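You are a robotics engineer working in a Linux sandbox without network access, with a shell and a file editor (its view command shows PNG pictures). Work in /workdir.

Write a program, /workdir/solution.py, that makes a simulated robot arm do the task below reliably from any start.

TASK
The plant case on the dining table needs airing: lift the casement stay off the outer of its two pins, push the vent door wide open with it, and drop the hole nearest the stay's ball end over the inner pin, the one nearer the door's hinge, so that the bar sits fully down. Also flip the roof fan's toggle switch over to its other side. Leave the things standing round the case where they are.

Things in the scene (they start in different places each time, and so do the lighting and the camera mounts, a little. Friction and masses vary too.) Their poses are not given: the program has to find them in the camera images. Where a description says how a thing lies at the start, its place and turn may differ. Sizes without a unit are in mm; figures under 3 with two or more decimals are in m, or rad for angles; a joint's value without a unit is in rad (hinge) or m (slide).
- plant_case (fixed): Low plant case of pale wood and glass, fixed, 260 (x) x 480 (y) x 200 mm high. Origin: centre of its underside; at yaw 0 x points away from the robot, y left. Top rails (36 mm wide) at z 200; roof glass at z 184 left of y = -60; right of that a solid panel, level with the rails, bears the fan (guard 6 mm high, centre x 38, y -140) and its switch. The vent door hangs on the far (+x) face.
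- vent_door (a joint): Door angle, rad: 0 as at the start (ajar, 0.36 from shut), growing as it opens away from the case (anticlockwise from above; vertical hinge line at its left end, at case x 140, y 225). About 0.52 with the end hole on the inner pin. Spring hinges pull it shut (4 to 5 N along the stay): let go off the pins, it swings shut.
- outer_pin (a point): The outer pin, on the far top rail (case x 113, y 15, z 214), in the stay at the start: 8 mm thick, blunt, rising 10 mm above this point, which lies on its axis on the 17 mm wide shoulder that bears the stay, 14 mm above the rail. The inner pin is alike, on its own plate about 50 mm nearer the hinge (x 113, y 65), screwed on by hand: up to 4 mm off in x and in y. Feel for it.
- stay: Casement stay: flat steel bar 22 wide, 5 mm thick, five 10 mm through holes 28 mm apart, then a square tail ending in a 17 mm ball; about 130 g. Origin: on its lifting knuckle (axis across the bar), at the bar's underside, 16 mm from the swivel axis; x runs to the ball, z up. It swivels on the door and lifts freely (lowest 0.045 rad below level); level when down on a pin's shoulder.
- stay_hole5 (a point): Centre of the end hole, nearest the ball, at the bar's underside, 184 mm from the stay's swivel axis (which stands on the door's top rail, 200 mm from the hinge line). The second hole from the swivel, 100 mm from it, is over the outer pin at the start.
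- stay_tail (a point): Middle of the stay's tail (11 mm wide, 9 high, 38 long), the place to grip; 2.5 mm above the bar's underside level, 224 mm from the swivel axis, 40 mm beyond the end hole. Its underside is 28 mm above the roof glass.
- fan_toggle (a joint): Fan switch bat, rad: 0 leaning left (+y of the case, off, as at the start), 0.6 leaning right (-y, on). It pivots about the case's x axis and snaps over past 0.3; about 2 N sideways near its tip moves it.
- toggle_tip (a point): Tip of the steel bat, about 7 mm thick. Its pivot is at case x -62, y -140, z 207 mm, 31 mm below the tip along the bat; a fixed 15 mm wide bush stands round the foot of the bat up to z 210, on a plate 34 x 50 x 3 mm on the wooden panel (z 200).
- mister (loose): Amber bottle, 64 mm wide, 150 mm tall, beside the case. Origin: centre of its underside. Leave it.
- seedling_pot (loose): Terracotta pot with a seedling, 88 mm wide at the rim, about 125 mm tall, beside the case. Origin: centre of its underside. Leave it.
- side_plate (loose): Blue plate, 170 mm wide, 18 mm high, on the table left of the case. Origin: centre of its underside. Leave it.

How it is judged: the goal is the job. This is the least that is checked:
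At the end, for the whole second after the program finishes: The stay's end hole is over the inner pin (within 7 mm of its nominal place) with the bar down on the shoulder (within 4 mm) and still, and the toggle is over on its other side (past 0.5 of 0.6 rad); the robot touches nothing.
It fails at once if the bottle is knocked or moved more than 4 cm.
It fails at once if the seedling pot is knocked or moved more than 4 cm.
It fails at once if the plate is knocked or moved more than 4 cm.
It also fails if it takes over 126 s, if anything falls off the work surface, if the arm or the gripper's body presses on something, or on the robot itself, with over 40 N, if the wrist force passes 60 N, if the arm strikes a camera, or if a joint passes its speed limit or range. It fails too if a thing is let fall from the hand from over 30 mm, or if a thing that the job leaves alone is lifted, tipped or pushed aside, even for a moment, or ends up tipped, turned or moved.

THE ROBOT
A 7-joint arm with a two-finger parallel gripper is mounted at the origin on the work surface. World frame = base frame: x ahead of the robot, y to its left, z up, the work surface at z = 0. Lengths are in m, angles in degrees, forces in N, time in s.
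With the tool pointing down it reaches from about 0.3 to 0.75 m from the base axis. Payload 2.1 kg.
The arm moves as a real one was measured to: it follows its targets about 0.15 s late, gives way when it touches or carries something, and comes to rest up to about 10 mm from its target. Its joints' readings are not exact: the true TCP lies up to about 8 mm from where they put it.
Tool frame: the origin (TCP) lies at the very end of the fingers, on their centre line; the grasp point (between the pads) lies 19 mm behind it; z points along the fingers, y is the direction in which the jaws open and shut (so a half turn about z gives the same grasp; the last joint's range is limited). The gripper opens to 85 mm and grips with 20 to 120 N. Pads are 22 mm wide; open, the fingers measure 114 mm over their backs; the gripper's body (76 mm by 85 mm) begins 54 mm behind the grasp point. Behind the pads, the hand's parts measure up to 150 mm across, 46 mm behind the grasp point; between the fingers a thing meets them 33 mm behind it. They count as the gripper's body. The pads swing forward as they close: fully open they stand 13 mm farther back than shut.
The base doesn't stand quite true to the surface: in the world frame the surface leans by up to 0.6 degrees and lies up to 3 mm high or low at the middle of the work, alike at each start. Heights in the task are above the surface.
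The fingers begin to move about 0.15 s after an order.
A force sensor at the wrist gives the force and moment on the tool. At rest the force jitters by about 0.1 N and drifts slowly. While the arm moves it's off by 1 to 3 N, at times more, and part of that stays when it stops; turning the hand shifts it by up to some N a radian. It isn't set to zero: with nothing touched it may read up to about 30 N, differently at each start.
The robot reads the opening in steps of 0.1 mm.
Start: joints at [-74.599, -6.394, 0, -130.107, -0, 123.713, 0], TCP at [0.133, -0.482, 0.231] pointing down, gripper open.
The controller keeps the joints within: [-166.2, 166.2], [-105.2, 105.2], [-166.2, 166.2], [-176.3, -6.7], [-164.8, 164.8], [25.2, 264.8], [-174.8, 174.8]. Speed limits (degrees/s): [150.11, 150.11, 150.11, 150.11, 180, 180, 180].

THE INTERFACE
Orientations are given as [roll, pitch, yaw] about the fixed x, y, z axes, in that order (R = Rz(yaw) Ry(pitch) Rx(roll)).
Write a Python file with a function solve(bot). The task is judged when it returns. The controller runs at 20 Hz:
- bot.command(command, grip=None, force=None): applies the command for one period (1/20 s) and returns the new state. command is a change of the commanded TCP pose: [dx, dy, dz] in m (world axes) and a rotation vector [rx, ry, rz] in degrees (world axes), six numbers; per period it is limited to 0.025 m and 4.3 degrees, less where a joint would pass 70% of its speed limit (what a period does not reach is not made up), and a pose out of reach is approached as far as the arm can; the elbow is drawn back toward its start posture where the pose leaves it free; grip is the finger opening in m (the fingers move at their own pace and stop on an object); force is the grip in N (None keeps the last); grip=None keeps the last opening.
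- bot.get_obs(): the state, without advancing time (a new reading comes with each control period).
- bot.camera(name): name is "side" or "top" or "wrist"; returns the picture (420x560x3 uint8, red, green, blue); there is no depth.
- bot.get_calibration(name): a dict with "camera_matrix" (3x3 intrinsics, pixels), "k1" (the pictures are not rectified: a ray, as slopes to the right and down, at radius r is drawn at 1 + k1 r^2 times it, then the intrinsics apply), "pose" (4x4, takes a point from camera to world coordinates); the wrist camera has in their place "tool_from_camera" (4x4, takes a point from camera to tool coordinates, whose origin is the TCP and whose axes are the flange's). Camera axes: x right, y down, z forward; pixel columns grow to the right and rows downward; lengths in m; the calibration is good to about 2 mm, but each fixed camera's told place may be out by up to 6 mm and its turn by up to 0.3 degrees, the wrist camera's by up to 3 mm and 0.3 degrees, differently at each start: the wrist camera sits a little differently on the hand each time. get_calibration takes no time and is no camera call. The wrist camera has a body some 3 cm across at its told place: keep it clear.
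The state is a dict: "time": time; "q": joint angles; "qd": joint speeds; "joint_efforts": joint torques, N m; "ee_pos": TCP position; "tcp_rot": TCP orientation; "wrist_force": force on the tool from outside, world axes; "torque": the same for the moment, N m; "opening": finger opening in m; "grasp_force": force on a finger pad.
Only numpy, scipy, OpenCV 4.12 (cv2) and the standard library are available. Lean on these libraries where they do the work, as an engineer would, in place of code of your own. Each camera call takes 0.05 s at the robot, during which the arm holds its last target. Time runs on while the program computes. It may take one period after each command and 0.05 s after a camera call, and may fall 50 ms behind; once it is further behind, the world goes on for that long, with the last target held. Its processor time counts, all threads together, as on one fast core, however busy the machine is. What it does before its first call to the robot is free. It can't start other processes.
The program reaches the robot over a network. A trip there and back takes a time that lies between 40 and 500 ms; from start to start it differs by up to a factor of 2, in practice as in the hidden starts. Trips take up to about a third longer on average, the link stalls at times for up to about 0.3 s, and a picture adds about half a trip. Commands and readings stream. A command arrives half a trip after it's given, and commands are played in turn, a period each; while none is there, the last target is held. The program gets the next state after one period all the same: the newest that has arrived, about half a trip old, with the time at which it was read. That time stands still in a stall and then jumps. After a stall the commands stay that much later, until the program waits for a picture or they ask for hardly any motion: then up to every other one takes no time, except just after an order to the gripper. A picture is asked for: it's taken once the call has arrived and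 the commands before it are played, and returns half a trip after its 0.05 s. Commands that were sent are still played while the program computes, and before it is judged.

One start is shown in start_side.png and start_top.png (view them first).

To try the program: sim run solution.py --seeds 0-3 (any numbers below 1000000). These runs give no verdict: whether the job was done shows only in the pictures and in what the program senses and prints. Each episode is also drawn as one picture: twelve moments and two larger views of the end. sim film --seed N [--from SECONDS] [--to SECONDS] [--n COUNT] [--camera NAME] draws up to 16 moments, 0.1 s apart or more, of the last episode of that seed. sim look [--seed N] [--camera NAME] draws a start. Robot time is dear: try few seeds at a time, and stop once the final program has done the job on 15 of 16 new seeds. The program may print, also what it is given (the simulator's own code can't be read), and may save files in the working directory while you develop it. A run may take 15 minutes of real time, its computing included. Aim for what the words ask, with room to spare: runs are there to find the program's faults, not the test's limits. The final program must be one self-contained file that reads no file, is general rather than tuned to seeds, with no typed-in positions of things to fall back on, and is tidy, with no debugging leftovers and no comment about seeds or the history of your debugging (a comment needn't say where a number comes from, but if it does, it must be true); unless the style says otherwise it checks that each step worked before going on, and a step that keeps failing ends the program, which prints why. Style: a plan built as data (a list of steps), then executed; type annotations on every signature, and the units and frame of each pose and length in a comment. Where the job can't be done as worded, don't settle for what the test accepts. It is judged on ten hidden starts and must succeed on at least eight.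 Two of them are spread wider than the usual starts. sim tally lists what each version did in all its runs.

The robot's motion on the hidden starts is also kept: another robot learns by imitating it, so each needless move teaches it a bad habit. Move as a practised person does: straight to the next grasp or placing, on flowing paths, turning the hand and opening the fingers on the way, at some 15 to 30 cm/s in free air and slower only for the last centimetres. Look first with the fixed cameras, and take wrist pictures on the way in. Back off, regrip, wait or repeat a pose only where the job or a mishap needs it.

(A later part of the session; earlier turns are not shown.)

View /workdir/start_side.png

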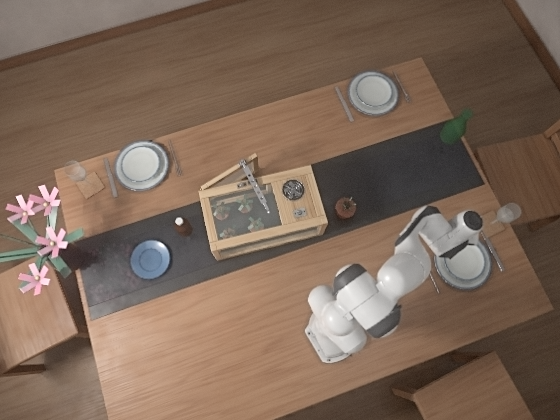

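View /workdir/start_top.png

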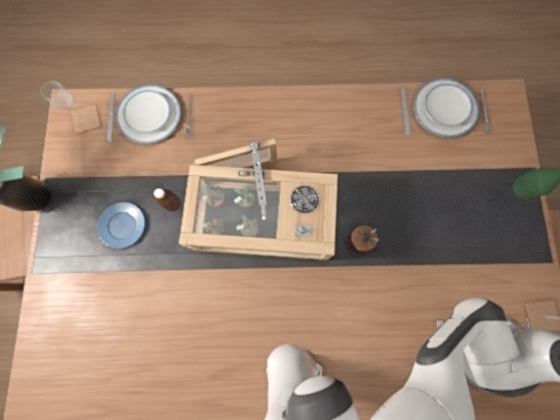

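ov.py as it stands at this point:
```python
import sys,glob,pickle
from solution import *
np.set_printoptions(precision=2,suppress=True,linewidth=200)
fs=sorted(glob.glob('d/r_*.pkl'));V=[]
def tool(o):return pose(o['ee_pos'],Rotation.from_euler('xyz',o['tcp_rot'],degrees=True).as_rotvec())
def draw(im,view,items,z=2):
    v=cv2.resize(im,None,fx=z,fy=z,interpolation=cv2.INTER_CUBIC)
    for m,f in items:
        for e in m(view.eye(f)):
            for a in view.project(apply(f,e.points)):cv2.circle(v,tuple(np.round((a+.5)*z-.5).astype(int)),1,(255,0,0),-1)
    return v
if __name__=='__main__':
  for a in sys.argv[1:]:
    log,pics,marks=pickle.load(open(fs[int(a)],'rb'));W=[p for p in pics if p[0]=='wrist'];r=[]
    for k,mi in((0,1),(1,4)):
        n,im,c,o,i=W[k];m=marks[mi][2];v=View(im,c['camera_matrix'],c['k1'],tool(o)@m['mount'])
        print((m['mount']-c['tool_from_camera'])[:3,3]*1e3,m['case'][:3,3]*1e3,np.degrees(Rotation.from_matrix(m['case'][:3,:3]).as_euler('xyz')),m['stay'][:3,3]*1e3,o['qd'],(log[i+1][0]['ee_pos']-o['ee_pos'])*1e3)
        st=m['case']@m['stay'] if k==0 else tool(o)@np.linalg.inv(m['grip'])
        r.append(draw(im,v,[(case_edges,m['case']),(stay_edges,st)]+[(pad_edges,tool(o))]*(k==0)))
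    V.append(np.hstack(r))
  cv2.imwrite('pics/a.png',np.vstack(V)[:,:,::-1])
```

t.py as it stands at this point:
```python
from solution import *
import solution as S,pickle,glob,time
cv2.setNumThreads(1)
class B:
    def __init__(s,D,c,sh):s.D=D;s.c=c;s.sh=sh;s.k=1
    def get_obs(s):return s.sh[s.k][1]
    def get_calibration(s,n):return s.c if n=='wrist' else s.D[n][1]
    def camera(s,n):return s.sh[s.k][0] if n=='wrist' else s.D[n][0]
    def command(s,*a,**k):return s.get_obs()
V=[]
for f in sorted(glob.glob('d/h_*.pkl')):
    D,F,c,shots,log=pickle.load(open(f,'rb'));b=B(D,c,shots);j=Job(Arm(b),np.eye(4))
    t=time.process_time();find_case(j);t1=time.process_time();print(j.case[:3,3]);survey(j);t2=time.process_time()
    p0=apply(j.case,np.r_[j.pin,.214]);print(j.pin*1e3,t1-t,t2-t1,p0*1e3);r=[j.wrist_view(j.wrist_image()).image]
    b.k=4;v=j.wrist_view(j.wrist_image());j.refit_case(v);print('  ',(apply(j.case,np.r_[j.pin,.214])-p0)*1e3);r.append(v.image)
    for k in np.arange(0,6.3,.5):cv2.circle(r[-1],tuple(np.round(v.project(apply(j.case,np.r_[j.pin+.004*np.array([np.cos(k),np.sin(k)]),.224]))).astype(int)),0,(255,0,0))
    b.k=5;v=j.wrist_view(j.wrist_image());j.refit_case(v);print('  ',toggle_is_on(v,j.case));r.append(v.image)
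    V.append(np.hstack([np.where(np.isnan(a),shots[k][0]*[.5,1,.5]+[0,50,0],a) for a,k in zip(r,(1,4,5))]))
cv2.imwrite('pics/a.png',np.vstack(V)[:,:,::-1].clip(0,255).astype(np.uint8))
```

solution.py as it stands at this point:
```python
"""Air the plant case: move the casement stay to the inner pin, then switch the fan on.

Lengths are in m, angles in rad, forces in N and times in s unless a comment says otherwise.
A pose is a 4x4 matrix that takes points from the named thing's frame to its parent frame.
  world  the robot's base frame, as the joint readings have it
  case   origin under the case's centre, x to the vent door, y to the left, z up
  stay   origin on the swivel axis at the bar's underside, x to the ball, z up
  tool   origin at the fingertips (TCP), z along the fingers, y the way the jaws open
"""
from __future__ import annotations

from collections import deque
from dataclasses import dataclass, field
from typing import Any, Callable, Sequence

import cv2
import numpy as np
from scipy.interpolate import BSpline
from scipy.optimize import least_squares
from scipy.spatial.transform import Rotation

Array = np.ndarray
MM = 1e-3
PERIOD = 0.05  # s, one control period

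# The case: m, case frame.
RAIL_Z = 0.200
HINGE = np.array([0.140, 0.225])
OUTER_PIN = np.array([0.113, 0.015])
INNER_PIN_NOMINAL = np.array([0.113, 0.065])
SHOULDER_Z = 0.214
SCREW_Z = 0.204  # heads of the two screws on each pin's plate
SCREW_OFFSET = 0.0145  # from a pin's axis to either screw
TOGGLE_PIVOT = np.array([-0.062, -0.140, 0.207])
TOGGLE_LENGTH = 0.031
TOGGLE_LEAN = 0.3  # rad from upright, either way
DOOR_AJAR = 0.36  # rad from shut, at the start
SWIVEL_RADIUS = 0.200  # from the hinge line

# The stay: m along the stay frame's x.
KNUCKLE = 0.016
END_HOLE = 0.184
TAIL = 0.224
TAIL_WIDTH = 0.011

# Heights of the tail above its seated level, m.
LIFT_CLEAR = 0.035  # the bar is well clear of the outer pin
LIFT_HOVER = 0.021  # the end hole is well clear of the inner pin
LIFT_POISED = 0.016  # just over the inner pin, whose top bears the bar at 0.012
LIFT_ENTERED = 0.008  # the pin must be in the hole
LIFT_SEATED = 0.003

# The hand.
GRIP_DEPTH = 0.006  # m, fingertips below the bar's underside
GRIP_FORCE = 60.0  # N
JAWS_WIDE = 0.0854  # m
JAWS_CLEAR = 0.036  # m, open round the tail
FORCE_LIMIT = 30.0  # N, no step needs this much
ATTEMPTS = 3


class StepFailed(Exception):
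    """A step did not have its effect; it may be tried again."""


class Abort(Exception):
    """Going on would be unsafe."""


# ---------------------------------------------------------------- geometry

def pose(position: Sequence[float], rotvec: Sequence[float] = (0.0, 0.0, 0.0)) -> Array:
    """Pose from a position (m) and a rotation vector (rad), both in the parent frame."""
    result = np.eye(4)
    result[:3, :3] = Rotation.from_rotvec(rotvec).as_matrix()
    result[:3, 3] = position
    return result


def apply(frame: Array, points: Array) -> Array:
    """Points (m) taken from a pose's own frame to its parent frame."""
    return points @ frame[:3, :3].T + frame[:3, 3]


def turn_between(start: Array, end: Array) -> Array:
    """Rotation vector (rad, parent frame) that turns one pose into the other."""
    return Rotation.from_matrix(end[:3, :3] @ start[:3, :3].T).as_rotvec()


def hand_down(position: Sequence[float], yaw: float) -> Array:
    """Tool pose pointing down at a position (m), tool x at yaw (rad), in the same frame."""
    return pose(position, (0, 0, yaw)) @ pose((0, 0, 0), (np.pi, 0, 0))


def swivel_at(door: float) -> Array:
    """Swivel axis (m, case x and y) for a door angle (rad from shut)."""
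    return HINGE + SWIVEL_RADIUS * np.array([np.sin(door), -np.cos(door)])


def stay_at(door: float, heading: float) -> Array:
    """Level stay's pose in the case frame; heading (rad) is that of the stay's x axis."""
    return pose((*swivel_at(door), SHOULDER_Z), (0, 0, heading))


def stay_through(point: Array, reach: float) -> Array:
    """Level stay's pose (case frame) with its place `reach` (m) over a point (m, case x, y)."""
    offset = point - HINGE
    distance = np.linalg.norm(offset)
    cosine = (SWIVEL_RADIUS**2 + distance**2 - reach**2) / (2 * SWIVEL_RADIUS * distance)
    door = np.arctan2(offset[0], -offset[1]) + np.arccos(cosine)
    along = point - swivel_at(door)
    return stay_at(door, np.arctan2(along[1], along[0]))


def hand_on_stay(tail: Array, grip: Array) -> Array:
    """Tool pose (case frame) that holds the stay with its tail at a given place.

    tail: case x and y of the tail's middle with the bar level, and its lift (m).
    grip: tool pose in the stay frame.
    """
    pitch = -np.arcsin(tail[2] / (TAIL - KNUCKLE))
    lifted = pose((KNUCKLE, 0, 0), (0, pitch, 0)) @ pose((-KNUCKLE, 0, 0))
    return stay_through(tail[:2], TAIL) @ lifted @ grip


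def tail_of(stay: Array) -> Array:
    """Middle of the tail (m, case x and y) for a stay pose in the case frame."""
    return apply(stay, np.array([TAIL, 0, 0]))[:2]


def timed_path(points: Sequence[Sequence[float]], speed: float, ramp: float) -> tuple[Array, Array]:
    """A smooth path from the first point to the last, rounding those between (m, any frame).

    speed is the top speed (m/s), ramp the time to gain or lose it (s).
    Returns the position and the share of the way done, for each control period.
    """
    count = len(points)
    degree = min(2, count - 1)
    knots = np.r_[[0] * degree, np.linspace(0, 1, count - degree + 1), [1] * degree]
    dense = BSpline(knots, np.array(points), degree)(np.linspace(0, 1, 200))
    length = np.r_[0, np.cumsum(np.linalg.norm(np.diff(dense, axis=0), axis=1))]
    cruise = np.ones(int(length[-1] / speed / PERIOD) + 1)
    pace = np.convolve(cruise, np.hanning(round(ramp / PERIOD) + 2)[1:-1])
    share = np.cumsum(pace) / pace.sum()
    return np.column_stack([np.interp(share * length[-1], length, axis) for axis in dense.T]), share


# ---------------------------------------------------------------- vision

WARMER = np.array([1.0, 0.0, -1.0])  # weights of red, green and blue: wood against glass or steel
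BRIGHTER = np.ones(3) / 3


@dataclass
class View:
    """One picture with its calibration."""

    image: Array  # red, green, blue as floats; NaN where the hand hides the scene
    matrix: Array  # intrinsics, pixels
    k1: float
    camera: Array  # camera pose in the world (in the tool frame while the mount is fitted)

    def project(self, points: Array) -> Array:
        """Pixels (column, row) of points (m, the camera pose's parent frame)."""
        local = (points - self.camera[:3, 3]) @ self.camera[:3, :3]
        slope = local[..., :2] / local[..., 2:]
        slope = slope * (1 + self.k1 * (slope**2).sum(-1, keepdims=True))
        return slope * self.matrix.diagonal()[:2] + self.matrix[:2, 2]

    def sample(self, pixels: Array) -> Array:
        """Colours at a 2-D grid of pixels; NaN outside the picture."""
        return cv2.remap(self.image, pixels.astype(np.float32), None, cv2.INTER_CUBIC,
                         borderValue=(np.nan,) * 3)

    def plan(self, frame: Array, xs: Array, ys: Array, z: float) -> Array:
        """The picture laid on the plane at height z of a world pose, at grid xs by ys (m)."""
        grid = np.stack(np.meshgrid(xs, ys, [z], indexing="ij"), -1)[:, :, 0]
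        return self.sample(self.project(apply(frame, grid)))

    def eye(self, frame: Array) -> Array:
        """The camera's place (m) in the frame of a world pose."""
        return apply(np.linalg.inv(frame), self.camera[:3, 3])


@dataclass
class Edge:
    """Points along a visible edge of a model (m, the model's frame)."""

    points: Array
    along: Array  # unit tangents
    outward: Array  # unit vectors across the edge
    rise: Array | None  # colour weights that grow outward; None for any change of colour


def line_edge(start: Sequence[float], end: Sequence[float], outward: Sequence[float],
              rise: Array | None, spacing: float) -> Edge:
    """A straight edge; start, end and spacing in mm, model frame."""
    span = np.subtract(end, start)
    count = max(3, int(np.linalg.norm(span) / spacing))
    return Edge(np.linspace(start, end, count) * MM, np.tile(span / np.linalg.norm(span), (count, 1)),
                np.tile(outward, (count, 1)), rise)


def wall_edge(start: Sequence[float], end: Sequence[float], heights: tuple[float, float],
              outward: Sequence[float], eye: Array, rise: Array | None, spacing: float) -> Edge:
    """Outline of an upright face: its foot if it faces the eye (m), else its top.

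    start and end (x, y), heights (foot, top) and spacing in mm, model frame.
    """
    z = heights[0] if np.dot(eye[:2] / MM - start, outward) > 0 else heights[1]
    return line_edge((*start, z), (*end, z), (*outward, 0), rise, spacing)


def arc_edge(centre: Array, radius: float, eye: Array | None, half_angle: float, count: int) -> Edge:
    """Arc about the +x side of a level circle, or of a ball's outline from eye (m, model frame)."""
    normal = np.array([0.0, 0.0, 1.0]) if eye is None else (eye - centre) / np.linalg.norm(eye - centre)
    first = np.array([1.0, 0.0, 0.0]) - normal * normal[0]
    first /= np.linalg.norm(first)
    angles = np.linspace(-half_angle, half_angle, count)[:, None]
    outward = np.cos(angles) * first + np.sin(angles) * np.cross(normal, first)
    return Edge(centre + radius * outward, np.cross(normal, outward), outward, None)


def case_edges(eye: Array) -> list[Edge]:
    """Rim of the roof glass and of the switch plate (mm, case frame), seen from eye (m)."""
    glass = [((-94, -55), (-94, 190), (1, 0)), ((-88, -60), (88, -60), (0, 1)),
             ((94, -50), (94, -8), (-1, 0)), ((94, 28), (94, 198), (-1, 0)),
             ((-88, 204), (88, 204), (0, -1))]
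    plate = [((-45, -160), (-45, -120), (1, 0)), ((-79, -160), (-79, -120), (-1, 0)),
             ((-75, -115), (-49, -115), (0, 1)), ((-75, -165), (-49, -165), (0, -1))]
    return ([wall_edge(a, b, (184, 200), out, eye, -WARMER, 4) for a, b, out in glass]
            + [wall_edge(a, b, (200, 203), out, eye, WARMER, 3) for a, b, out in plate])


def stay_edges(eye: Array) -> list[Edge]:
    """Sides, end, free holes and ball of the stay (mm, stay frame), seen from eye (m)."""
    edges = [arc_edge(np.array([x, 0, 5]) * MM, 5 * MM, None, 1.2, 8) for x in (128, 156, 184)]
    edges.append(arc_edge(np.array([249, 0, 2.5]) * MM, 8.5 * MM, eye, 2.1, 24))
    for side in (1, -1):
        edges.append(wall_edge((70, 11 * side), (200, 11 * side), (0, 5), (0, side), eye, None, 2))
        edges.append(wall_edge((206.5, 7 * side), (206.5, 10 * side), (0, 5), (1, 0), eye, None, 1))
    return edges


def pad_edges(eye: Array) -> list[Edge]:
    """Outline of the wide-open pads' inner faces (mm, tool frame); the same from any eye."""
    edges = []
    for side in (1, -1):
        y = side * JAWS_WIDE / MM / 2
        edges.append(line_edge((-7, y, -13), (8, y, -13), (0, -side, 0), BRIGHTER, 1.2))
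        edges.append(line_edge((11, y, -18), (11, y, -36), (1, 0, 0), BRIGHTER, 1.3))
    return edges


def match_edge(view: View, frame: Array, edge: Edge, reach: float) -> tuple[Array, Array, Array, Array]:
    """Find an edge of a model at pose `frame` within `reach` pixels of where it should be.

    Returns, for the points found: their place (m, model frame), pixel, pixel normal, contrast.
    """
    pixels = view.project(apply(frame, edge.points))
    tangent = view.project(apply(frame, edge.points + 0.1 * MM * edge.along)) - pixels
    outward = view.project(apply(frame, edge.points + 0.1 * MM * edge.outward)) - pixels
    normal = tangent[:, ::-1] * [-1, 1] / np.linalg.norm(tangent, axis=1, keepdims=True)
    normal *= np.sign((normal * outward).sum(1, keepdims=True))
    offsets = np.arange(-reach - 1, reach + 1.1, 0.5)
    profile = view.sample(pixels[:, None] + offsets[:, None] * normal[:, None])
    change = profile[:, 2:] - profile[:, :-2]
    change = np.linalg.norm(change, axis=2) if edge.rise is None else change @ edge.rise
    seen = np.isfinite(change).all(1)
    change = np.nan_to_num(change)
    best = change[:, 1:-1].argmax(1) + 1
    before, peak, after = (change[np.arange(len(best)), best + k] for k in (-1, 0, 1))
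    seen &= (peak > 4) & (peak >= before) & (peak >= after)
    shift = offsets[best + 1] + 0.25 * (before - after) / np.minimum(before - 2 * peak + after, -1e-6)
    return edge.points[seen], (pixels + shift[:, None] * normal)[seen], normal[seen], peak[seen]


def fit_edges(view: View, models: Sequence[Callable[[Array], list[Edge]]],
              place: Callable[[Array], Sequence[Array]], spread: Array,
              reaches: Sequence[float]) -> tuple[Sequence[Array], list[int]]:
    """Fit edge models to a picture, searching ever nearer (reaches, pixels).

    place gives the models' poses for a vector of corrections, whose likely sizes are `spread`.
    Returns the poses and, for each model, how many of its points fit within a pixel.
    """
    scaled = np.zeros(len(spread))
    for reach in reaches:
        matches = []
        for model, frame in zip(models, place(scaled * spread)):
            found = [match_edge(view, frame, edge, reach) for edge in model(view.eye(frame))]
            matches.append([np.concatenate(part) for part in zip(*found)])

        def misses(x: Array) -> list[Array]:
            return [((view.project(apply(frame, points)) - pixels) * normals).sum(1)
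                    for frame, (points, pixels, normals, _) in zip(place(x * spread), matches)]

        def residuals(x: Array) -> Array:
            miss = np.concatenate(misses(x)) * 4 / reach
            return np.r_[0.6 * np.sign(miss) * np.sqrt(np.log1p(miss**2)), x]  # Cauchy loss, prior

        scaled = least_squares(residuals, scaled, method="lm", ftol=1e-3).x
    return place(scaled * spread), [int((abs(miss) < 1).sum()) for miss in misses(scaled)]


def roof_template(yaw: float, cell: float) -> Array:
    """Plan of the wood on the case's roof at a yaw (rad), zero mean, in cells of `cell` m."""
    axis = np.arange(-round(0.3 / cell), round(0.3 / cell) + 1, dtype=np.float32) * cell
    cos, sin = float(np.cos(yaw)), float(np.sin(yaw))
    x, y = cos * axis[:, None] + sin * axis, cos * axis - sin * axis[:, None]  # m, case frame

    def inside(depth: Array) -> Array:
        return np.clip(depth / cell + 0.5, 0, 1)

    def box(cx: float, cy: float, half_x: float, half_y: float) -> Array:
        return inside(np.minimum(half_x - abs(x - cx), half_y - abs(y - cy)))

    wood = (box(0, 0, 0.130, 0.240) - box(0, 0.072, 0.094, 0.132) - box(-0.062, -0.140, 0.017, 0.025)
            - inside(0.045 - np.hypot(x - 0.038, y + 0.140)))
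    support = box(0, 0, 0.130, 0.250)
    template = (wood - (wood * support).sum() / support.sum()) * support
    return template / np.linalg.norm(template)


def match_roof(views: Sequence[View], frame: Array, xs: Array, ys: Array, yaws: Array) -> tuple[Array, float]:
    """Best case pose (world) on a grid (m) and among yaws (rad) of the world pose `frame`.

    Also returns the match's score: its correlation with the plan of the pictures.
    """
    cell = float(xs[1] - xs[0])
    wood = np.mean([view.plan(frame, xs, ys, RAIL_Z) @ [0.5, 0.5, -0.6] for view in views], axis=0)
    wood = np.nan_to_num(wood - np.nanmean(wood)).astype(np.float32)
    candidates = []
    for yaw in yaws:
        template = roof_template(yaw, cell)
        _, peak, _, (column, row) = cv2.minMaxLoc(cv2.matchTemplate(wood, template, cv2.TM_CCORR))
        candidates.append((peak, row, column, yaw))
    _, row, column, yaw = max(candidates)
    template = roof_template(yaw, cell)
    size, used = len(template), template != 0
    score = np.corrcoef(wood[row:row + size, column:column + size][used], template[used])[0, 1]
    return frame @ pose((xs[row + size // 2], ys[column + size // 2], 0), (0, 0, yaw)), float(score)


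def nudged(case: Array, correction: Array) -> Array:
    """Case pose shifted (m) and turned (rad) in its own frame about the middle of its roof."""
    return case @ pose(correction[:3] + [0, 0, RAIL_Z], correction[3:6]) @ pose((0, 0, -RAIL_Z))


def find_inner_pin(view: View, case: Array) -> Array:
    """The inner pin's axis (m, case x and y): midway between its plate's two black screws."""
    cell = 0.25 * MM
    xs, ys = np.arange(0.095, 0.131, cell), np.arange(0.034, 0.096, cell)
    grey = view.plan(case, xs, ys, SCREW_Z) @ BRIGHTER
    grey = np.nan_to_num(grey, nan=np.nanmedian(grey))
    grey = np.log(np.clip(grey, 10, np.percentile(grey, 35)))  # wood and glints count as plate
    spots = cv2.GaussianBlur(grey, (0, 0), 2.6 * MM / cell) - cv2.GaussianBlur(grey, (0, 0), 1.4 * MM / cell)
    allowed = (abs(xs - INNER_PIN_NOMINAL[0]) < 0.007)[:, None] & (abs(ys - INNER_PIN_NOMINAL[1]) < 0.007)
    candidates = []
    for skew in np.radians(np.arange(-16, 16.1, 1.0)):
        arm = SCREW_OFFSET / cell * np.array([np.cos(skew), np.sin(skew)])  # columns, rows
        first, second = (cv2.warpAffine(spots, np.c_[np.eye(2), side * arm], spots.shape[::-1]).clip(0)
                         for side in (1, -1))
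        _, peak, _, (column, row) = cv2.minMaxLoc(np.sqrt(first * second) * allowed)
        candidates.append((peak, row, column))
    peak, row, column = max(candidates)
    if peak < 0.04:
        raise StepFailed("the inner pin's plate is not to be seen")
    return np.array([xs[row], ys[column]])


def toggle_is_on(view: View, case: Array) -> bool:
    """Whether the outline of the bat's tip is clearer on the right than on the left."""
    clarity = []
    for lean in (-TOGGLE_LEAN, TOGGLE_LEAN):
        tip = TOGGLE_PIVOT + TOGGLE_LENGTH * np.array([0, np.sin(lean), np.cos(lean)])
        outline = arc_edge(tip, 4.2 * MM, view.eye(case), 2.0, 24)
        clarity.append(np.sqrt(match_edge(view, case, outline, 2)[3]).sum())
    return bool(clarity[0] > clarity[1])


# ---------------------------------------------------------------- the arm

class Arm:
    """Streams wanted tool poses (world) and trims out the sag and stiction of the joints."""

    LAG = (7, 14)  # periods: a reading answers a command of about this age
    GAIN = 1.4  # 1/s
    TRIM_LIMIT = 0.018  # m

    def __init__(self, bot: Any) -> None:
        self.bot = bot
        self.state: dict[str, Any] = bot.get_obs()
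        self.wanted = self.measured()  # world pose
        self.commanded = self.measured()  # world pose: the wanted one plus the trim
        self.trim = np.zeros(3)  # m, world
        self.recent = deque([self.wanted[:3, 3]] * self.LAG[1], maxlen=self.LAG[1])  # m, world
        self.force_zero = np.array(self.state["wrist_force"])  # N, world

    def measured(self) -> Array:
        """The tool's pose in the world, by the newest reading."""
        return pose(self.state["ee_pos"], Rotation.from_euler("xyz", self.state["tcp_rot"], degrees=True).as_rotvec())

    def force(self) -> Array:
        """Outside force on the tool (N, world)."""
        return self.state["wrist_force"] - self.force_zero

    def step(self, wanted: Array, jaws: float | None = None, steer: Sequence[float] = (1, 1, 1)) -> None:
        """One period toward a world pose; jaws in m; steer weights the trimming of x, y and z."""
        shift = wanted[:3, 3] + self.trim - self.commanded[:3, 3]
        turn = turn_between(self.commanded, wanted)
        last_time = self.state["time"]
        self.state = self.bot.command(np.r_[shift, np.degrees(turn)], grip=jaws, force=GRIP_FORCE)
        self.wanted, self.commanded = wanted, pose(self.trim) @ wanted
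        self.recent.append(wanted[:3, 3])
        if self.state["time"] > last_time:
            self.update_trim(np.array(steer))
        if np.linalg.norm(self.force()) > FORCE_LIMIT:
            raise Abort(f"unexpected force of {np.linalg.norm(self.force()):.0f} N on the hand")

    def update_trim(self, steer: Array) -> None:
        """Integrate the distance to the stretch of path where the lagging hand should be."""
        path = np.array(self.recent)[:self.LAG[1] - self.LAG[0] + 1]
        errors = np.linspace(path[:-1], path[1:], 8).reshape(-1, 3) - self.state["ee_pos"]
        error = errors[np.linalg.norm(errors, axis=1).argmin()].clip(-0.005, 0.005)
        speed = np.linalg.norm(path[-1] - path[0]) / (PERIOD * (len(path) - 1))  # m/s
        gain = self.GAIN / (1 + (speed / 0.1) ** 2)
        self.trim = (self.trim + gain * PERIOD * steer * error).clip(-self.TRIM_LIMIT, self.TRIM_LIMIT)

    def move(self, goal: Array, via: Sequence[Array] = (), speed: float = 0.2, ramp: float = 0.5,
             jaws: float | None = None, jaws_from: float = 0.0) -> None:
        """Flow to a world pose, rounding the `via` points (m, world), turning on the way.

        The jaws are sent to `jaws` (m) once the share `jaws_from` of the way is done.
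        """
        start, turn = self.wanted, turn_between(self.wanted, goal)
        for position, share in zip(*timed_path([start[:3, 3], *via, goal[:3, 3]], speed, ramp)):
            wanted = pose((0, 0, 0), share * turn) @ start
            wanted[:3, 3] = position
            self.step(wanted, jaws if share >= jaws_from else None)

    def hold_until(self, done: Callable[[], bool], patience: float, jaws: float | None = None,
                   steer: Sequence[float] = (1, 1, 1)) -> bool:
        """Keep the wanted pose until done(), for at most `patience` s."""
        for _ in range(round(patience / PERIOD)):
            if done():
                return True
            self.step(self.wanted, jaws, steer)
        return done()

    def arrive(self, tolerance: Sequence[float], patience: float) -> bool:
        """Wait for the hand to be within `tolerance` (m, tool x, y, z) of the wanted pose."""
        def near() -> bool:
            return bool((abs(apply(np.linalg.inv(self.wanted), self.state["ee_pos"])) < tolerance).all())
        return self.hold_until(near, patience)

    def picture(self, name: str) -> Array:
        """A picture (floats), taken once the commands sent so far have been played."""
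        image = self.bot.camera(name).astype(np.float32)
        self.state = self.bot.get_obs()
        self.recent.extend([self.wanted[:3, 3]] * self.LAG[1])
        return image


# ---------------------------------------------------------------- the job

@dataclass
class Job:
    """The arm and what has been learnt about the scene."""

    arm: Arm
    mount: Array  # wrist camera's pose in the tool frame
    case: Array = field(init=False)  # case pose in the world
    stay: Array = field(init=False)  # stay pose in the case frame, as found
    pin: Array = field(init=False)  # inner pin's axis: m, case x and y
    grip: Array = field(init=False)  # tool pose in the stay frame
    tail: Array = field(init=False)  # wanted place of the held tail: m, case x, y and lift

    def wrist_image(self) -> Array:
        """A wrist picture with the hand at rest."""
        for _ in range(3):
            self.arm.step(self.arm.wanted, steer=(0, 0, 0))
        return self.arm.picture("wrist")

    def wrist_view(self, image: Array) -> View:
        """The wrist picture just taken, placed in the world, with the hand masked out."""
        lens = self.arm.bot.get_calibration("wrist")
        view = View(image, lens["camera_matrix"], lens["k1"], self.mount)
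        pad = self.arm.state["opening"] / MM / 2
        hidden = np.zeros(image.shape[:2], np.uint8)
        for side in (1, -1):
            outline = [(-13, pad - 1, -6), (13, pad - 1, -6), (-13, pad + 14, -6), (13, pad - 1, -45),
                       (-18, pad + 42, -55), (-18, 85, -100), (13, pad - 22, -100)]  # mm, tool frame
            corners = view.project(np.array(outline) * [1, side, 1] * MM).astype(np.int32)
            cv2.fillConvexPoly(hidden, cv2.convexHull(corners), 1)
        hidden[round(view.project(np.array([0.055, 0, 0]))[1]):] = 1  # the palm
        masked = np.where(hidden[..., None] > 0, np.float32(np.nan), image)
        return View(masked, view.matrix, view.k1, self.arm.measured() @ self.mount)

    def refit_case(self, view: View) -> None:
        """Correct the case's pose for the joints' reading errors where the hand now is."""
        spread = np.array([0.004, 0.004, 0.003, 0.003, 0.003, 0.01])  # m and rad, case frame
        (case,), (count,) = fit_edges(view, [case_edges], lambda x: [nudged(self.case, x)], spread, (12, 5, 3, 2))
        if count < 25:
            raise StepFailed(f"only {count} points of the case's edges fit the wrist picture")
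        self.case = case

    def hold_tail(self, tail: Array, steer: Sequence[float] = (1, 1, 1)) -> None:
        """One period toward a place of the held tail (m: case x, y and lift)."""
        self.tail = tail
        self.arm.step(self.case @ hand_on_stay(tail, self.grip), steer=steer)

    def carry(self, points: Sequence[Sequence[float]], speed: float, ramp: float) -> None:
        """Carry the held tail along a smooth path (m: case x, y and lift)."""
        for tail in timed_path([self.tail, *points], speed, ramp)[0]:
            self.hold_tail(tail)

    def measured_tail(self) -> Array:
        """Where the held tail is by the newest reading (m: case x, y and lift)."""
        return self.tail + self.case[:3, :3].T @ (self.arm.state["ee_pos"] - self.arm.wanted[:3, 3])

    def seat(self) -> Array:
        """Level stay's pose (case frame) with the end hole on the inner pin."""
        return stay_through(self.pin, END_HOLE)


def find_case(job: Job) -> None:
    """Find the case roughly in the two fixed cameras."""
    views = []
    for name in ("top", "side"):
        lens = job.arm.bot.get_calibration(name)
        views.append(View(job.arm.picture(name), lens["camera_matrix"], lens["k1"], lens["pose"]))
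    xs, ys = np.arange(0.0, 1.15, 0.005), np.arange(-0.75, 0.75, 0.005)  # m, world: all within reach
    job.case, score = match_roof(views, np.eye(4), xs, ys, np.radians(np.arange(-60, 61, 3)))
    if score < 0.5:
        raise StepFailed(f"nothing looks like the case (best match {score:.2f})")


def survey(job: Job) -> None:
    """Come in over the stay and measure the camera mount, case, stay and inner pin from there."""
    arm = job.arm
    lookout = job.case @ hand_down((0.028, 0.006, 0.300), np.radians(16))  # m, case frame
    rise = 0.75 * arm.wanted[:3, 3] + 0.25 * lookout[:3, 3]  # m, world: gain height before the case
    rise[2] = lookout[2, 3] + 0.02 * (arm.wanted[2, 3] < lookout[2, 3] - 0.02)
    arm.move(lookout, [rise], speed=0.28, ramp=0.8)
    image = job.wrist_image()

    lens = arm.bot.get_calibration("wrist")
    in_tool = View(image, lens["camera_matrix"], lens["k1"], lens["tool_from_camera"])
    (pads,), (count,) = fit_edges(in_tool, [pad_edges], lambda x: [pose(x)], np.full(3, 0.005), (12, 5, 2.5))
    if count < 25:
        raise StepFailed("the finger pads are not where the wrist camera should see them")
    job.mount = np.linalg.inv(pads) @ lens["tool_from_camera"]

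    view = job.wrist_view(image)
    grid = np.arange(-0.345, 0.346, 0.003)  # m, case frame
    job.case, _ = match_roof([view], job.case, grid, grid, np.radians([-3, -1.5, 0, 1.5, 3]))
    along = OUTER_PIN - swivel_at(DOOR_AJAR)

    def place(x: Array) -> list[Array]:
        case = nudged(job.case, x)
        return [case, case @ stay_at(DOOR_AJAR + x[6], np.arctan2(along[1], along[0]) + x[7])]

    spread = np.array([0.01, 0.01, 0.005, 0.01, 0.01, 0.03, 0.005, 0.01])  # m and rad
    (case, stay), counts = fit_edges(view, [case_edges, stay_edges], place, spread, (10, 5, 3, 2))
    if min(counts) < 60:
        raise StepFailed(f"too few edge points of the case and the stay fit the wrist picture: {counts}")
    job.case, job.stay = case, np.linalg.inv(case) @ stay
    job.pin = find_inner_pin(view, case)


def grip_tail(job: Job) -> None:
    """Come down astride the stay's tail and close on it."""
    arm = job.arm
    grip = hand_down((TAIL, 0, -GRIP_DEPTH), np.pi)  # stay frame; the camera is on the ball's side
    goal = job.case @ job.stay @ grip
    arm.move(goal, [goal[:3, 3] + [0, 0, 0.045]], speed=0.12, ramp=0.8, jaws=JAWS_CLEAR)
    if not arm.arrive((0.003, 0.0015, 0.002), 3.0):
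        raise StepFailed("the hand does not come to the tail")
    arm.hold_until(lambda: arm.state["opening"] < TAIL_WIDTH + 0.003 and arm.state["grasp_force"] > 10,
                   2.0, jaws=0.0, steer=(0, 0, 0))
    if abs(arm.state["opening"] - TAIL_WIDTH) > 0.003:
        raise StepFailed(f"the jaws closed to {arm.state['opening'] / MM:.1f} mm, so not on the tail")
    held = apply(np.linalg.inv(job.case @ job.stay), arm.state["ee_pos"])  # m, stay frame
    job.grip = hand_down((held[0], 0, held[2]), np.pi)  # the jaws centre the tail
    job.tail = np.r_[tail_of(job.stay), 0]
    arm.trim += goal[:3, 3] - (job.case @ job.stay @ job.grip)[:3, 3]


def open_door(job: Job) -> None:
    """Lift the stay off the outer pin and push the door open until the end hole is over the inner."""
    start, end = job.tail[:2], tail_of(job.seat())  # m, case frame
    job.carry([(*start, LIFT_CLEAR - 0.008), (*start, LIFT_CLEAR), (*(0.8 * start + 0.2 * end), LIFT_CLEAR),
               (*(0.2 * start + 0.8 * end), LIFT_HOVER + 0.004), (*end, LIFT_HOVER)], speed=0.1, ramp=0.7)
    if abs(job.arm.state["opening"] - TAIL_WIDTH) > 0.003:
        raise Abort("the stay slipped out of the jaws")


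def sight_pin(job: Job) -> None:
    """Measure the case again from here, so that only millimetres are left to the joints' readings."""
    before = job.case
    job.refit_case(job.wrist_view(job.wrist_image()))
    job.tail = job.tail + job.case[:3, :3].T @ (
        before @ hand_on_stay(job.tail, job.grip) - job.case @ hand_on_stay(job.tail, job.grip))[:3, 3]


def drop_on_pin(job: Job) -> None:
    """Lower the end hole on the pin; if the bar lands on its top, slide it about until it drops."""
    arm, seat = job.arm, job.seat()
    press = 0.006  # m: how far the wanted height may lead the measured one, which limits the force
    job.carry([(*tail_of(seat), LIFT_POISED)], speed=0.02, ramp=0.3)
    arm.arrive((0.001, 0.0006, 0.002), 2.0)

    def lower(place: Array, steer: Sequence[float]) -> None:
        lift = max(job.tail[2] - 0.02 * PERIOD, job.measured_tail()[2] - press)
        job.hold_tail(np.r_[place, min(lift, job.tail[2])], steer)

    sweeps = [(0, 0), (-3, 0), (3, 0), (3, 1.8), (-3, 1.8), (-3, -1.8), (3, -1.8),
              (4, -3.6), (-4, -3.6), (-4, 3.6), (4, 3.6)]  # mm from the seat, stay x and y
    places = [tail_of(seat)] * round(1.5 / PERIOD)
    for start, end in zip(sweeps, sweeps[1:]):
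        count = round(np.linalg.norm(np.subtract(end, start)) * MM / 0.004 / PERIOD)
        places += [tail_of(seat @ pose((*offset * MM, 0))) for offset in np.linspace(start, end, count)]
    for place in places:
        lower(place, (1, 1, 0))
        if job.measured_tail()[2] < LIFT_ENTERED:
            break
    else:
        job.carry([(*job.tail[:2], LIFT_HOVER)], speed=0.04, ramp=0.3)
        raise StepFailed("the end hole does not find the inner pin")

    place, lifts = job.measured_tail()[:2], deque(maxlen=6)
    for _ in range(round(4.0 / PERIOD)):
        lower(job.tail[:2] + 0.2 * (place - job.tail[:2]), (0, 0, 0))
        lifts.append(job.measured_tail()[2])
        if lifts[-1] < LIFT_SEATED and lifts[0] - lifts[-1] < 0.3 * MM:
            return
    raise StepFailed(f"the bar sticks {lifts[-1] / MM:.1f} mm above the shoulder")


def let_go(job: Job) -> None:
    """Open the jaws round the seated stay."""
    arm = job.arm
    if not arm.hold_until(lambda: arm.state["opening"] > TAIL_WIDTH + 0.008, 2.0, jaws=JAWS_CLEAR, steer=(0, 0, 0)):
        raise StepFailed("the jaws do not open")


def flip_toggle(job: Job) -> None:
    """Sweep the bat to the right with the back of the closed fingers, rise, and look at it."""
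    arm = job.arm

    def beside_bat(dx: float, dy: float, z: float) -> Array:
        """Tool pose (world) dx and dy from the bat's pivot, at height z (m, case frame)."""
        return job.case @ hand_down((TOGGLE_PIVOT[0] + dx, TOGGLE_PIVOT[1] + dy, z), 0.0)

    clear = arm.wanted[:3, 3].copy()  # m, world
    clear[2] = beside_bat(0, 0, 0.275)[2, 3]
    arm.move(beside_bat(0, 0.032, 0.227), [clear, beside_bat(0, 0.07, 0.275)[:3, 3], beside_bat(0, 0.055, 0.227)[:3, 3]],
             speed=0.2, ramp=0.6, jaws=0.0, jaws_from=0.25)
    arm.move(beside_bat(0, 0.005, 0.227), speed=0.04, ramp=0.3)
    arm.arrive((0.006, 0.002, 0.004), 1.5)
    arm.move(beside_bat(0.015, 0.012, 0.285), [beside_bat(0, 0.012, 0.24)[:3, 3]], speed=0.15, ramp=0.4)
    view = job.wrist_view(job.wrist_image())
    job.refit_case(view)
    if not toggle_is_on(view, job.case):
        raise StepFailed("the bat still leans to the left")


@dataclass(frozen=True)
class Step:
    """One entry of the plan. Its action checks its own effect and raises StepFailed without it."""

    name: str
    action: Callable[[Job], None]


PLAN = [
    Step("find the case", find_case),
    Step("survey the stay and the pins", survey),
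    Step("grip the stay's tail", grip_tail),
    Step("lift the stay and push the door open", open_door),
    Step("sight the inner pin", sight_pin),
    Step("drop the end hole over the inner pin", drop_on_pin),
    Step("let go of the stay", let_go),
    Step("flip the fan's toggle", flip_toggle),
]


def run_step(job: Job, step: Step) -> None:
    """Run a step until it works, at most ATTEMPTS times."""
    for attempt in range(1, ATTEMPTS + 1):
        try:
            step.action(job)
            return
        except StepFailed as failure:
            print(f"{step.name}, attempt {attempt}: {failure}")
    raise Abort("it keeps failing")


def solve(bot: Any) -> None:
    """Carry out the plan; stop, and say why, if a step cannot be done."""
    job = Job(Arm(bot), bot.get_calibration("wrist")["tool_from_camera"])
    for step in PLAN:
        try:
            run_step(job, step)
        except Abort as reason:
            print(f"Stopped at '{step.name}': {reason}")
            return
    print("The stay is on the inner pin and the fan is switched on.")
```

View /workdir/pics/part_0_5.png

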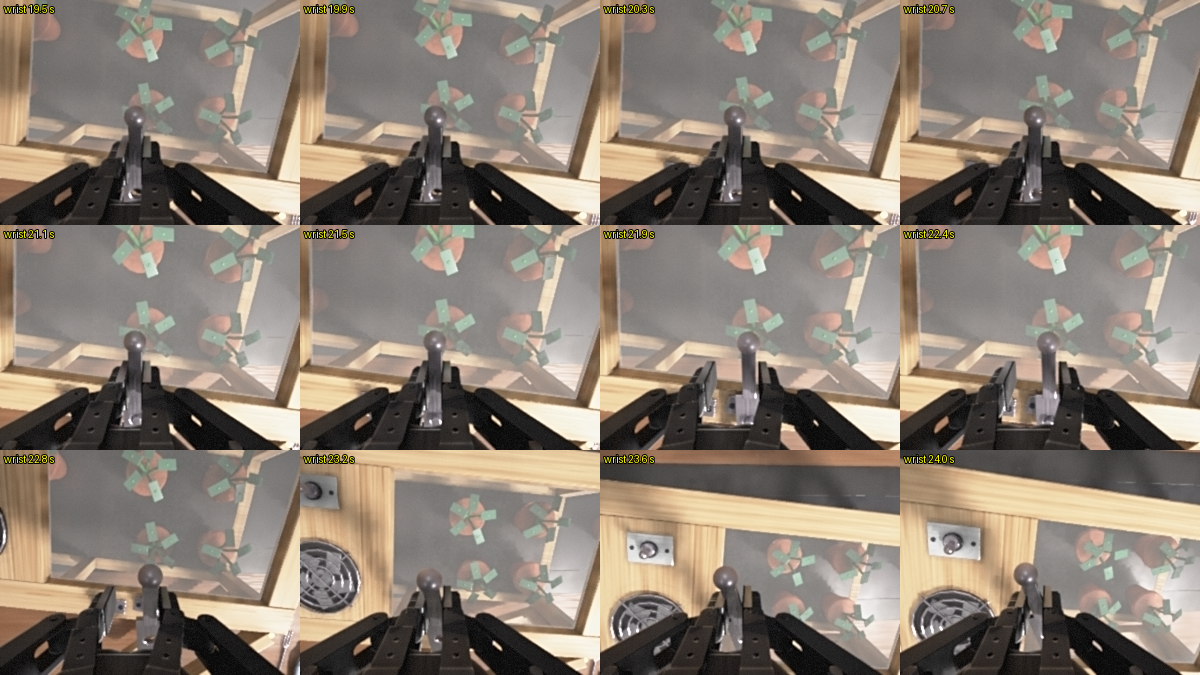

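```bash
cd /workdir; python3 - <<'E'
import pickle,glob,numpy as np
np.set_printoptions(precision=1,suppress=True)
log,pics,marks=pickle.load(open(sorted(glob.glob('d/r_*.pkl'))[1],'rb'))
Ci=np.linalg.inv(marks[-1][2]['case']);print((marks[-1][2]['case']-marks[4][2]['case'])[:3,3]*1e3)
for l in log[-75:-15:2]:print(round(l[0]['time'],2),(Ci[:3,:3]@l[0]['ee_pos']+Ci[:3,3]-[-.062,-.14,0])*1e3,Ci[:3,:3]@(l[0]['wrist_force']-log[-80][0]['wrist_force']))
E
python3 - <<'E'
s=open('/workdir/solution.py').read()
def rep(a,b,n=1):
    global s
    assert s.count(a)>=1,a
    s=s.replace(a,b)
def between(a,b,new):
    global s
    i=s.index(a);j=s.index(b,i);s=s[:i]+new+s[j:]
between('WARMER =','@dataclass\nclass View','''# Weights of a picture's four channels: red, green, blue and warmth (which shade does not change).
WARMER = np.array([0.0, 0.0, 0.0, 1.0])
BRIGHTER = np.array([1.0, 1.0, 1.0, 0.0]) / 3
WOODIER = np.array([0.5, 0.5, -0.6, 0.0])


def with_warmth(image: Array) -> Array:
    """A picture as floats, with a fourth channel for the ratio of red to blue."""
    colour = image.astype(np.float32)
    return np.dstack([colour, 150 * np.log((colour[..., 0] + 10) / (colour[..., 2] + 10))])


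''')
rep('image: Array  # red, green, blue as floats; NaN','image: Array  # four channels; NaN')
rep('(np.nan,) * 3','(np.nan,) * 4')
rep('np.linalg.norm(change, axis=2) if','np.linalg.norm(change[..., :3], axis=2) if')
rep('@ [0.5, 0.5, -0.6] for','@ WOODIER for')
rep('self.bot.camera(name).astype(np.float32)','with_warmth(self.bot.camera(name))')
rep('A picture (floats), taken','A four-channel picture, taken')
between('    """Rim of the roof glass','    plate = [','''    """Rim of the roof glass and of the switch plate (mm, case frame), seen from eye (m).

    The glass's near rim is left out: a beam under the glass looks just like it.
    """
    glass = [((-88, -60), (88, -60), (0, 1)), ((-88, 204), (88, 204), (0, -1)),
             ((94, -50), (94, -8), (-1, 0)), ((94, 28), (94, 198), (-1, 0))]
''')
rep('''    along = OUTER_PIN - swivel_at(DOOR_AJAR)
''','''    job.refit_case(view, shift=0.006, tilt=0.008)
    along = OUTER_PIN - swivel_at(DOOR_AJAR)
''')
rep('''spread = np.array([0.01, 0.01, 0.005, 0.01, 0.01, 0.03, 0.005, 0.01])''','spread = np.array([0.004, 0.004, 0.004, 0.008, 0.008, 0.01, 0.005, 0.01])')
rep('spread, (10, 5, 3, 2))','spread, (6, 3, 2))')
between('    def refit_case','        if count < 25','''    def refit_case(self, view: View, shift: float = 0.004, tilt: float = 0.003) -> None:
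        """Correct the case's pose, which may be off by about `shift` (m) and `tilt` (rad)."""
        spread = np.array([shift, shift, shift, tilt, tilt, 0.015])
        (case,), (count,) = fit_edges(view, [case_edges], lambda x: [nudged(self.case, x)], spread, (16, 6, 3, 2))
''')
open('/workdir/solution.py','w').write(s)
E
cat > t.py <<'E'
from ov import *
import solution as S,time
cv2.setNumThreads(1)
class B:
    def __init__(s,im,c,o):s.im=im;s.c=c;s.o=o
    def get_obs(s):return s.o
    def get_calibration(s,n):return s.c
    def camera(s,n):return s.im
    def command(s,*a,**k):return s.o
def cases():
    for f in sorted(glob.glob('d/h_*.pkl')):
        D,F,c,shots,log=pickle.load(open(f,'rb'));yield shots[1][0],c,shots[1][1],F
    for f in fs:
        log,pics,marks=pickle.load(open(f,'rb'));yield pics[2][1],pics[2][2],pics[2][3],marks[0][2]['case']
_f=S.fit_edges;CN=[]
def fe(*a):
    r=_f(*a);CN.append(r[1]);return r
S.fit_edges=fe
if __name__=='__main__':
  rng=np.random.default_rng(0);V=[]
  for im,c,o,F in list(cases())[int(sys.argv[1]):]:
    R=[]
    for k in range(6):
        o2=dict(o);P=pose(rng.normal(size=3)*[0,0,.003],rng.normal(size=3)*.006) if k else np.eye(4)
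        T=tool(o)@P;o2['ee_pos']=T[:3,3];o2['tcp_rot']=Rotation.from_matrix(T[:3,:3]).as_euler('xyz',degrees=True)
        j=Job(Arm(B(im,c,o2)),np.eye(4));j.arm.move=lambda *a,**k:0;j.case=F@pose(rng.normal(size=3)*[.004,.004,0]);CN.clear()
        try:survey(j)
        except StepFailed as e:print(e);continue
        Ti=np.linalg.inv(T)
        R.append(np.r_[j.pin,apply(Ti@j.case@j.stay,np.array([TAIL,0,0])),apply(Ti@j.case,np.r_[j.pin,.214])]*1e3)
        if k==0:
            cn=list(CN);ang=np.degrees(Rotation.from_matrix(j.case[:3,:3]).as_euler('xyz'));v=View(im,c['camera_matrix'],c['k1'],T@j.mount);d=draw(im,v,[(case_edges,j.case),(stay_edges,j.case@j.stay)])
            for z,r in((.224,.004),(.214,.0085)):
              for a in np.arange(0,6.3,.4):cv2.circle(d,tuple(np.round(2*v.project(apply(j.case,np.r_[j.pin+r*np.array([np.cos(a),np.sin(a)]),z]))+.5).astype(int)),0,(255,0,0))
            V.append(d[100:800,220:780]);st=j.stay[:2,3]*1e3
    R=np.array(R);print(R[0,:2],ang,st,np.ptp(R,axis=0),cn)
  V+=[V[0]*0]*(-len(V)%4);cv2.imwrite('pics/a.png',np.vstack([np.hstack(V[i:i+4]) for i in range(0,len(V),4)])[:,:,::-1])
E
OPENBLAS_NUM_THREADS=1 python3 t.py 0
```

View /workdir/pics/a.png

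```text
[-1.6 -1.8  1.3]
23.23 [ 45.9  97.9 265.1] [ 1.  -1.6 -0.4]
23.33 [ 29.7  85.7 261.8] [-0.3 -0.6  0.4]
23.44 [ 15.6  73.  253.8] [-1.6 -1.8 -0.1]
23.53 [  9.1  65.2 241.4] [-0.9 -1.6  0.2]
23.62 [  6.2  59.5 230.3] [-0.1 -1.1 -1.9]
23.73 [  5.9  49.9 222.4] [-0.2 -1.9 -1. ]
23.83 [  5.9  43.7 221.3] [-0.5 -1.4 -1.1]
23.89 [  6.   42.1 221.8] [-0.4 -1.4 -0.6]
24.03 [  6.8  41.4 222.8] [ 0.2 -0.9 -0.6]
24.12 [  6.8  40.9 222.9] [ 0.2 -0.8 -0.8]
24.21 [  6.4  38.6 223.2] [-0.1 -0.8 -0.7]
24.3 [  5.8  34.6 223.9] [ 0.3 -1.1 -0.4]
24.43 [  5.   28.8 224.9] [-0.1 -1.  -0.7]
24.54 [  4.4  24.1 225.8] [0.9 0.9 0.4]
24.61 [  4.5  22.3 226.5] [ 0.7  1.1 -0.1]
24.73 [  4.   17.3 227.6] [-0.3 -0.8 -0.1]
24.83 [  2.5  12.9 227.3] [-0.4 -1.5 -0.6]
24.93 [  1.7  10.8 227. ] [ 0.2 -1.6 -0.6]
25.03 [  1.8  11.  226.9] [-0.1 -1.1 -0.6]
25.09 [  1.9  11.4 226.9] [ 0.3 -0.7 -0.5]
25.22 [  2.   11.6 226.9] [ 0.1 -0.9 -0.6]
25.33 [  1.8  11.2 226.9] [ 0.  -1.1 -0.2]
25.43 [  1.7  10.8 226.9] [ 0.1 -0.8 -0.4]
25.52 [  1.5  10.5 226.7] [ 0.2 -1.  -0.6]
25.62 [  1.2   9.8 226.5] [-0.  -1.  -0.7]
25.74 [  1.    9.3 226.3] [ 0.6  0.3 -0.2]
25.83 [  1.    9.3 226.3] [ 0.7 -0.2 -0.2]
25.93 [  1.    9.2 226.3] [ 0.8  0.4 -0.3]
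26.01 [  0.9   9.2 226.3] [ 0.9  0.8 -0. ]
26.14 [  0.9   9.1 226.2] [1.1 1.  0. ]
[109.25  64.  ] [-1.24 -0.88  1.44] [209.03  37.29] [0.   0.   0.12 0.03 0.58 0.16 0.1  0.09] [[50], [102], [100, 159]]
[113.5  63.5] [ -0.48  -1.66 -12.69] [209.4   37.43] [0.   0.25 0.01 0.02 0.03 0.1  0.23 0.08] [[49], [118], [123, 142]]
[113.5   66.25] [ -0.58  -1.11 -12.67] [208.94  37.26] [0.25 0.   0.03 0.01 0.08 0.27 0.11 0.05] [[50], [107], [109, 159]]
[108.5  63. ] [-1.04 -1.1  -7.14] [209.18  37.35] [0.   0.25 0.02 0.04 0.3  0.08 0.22 0.11] [[49], [109], [107, 159]]
[117.    65.75] [-0.89 -0.78 -4.27] [208.89  37.24] [0.   0.   0.02 0.01 0.24 0.09 0.05 0.07] [[50], [109], [111, 157]]
```

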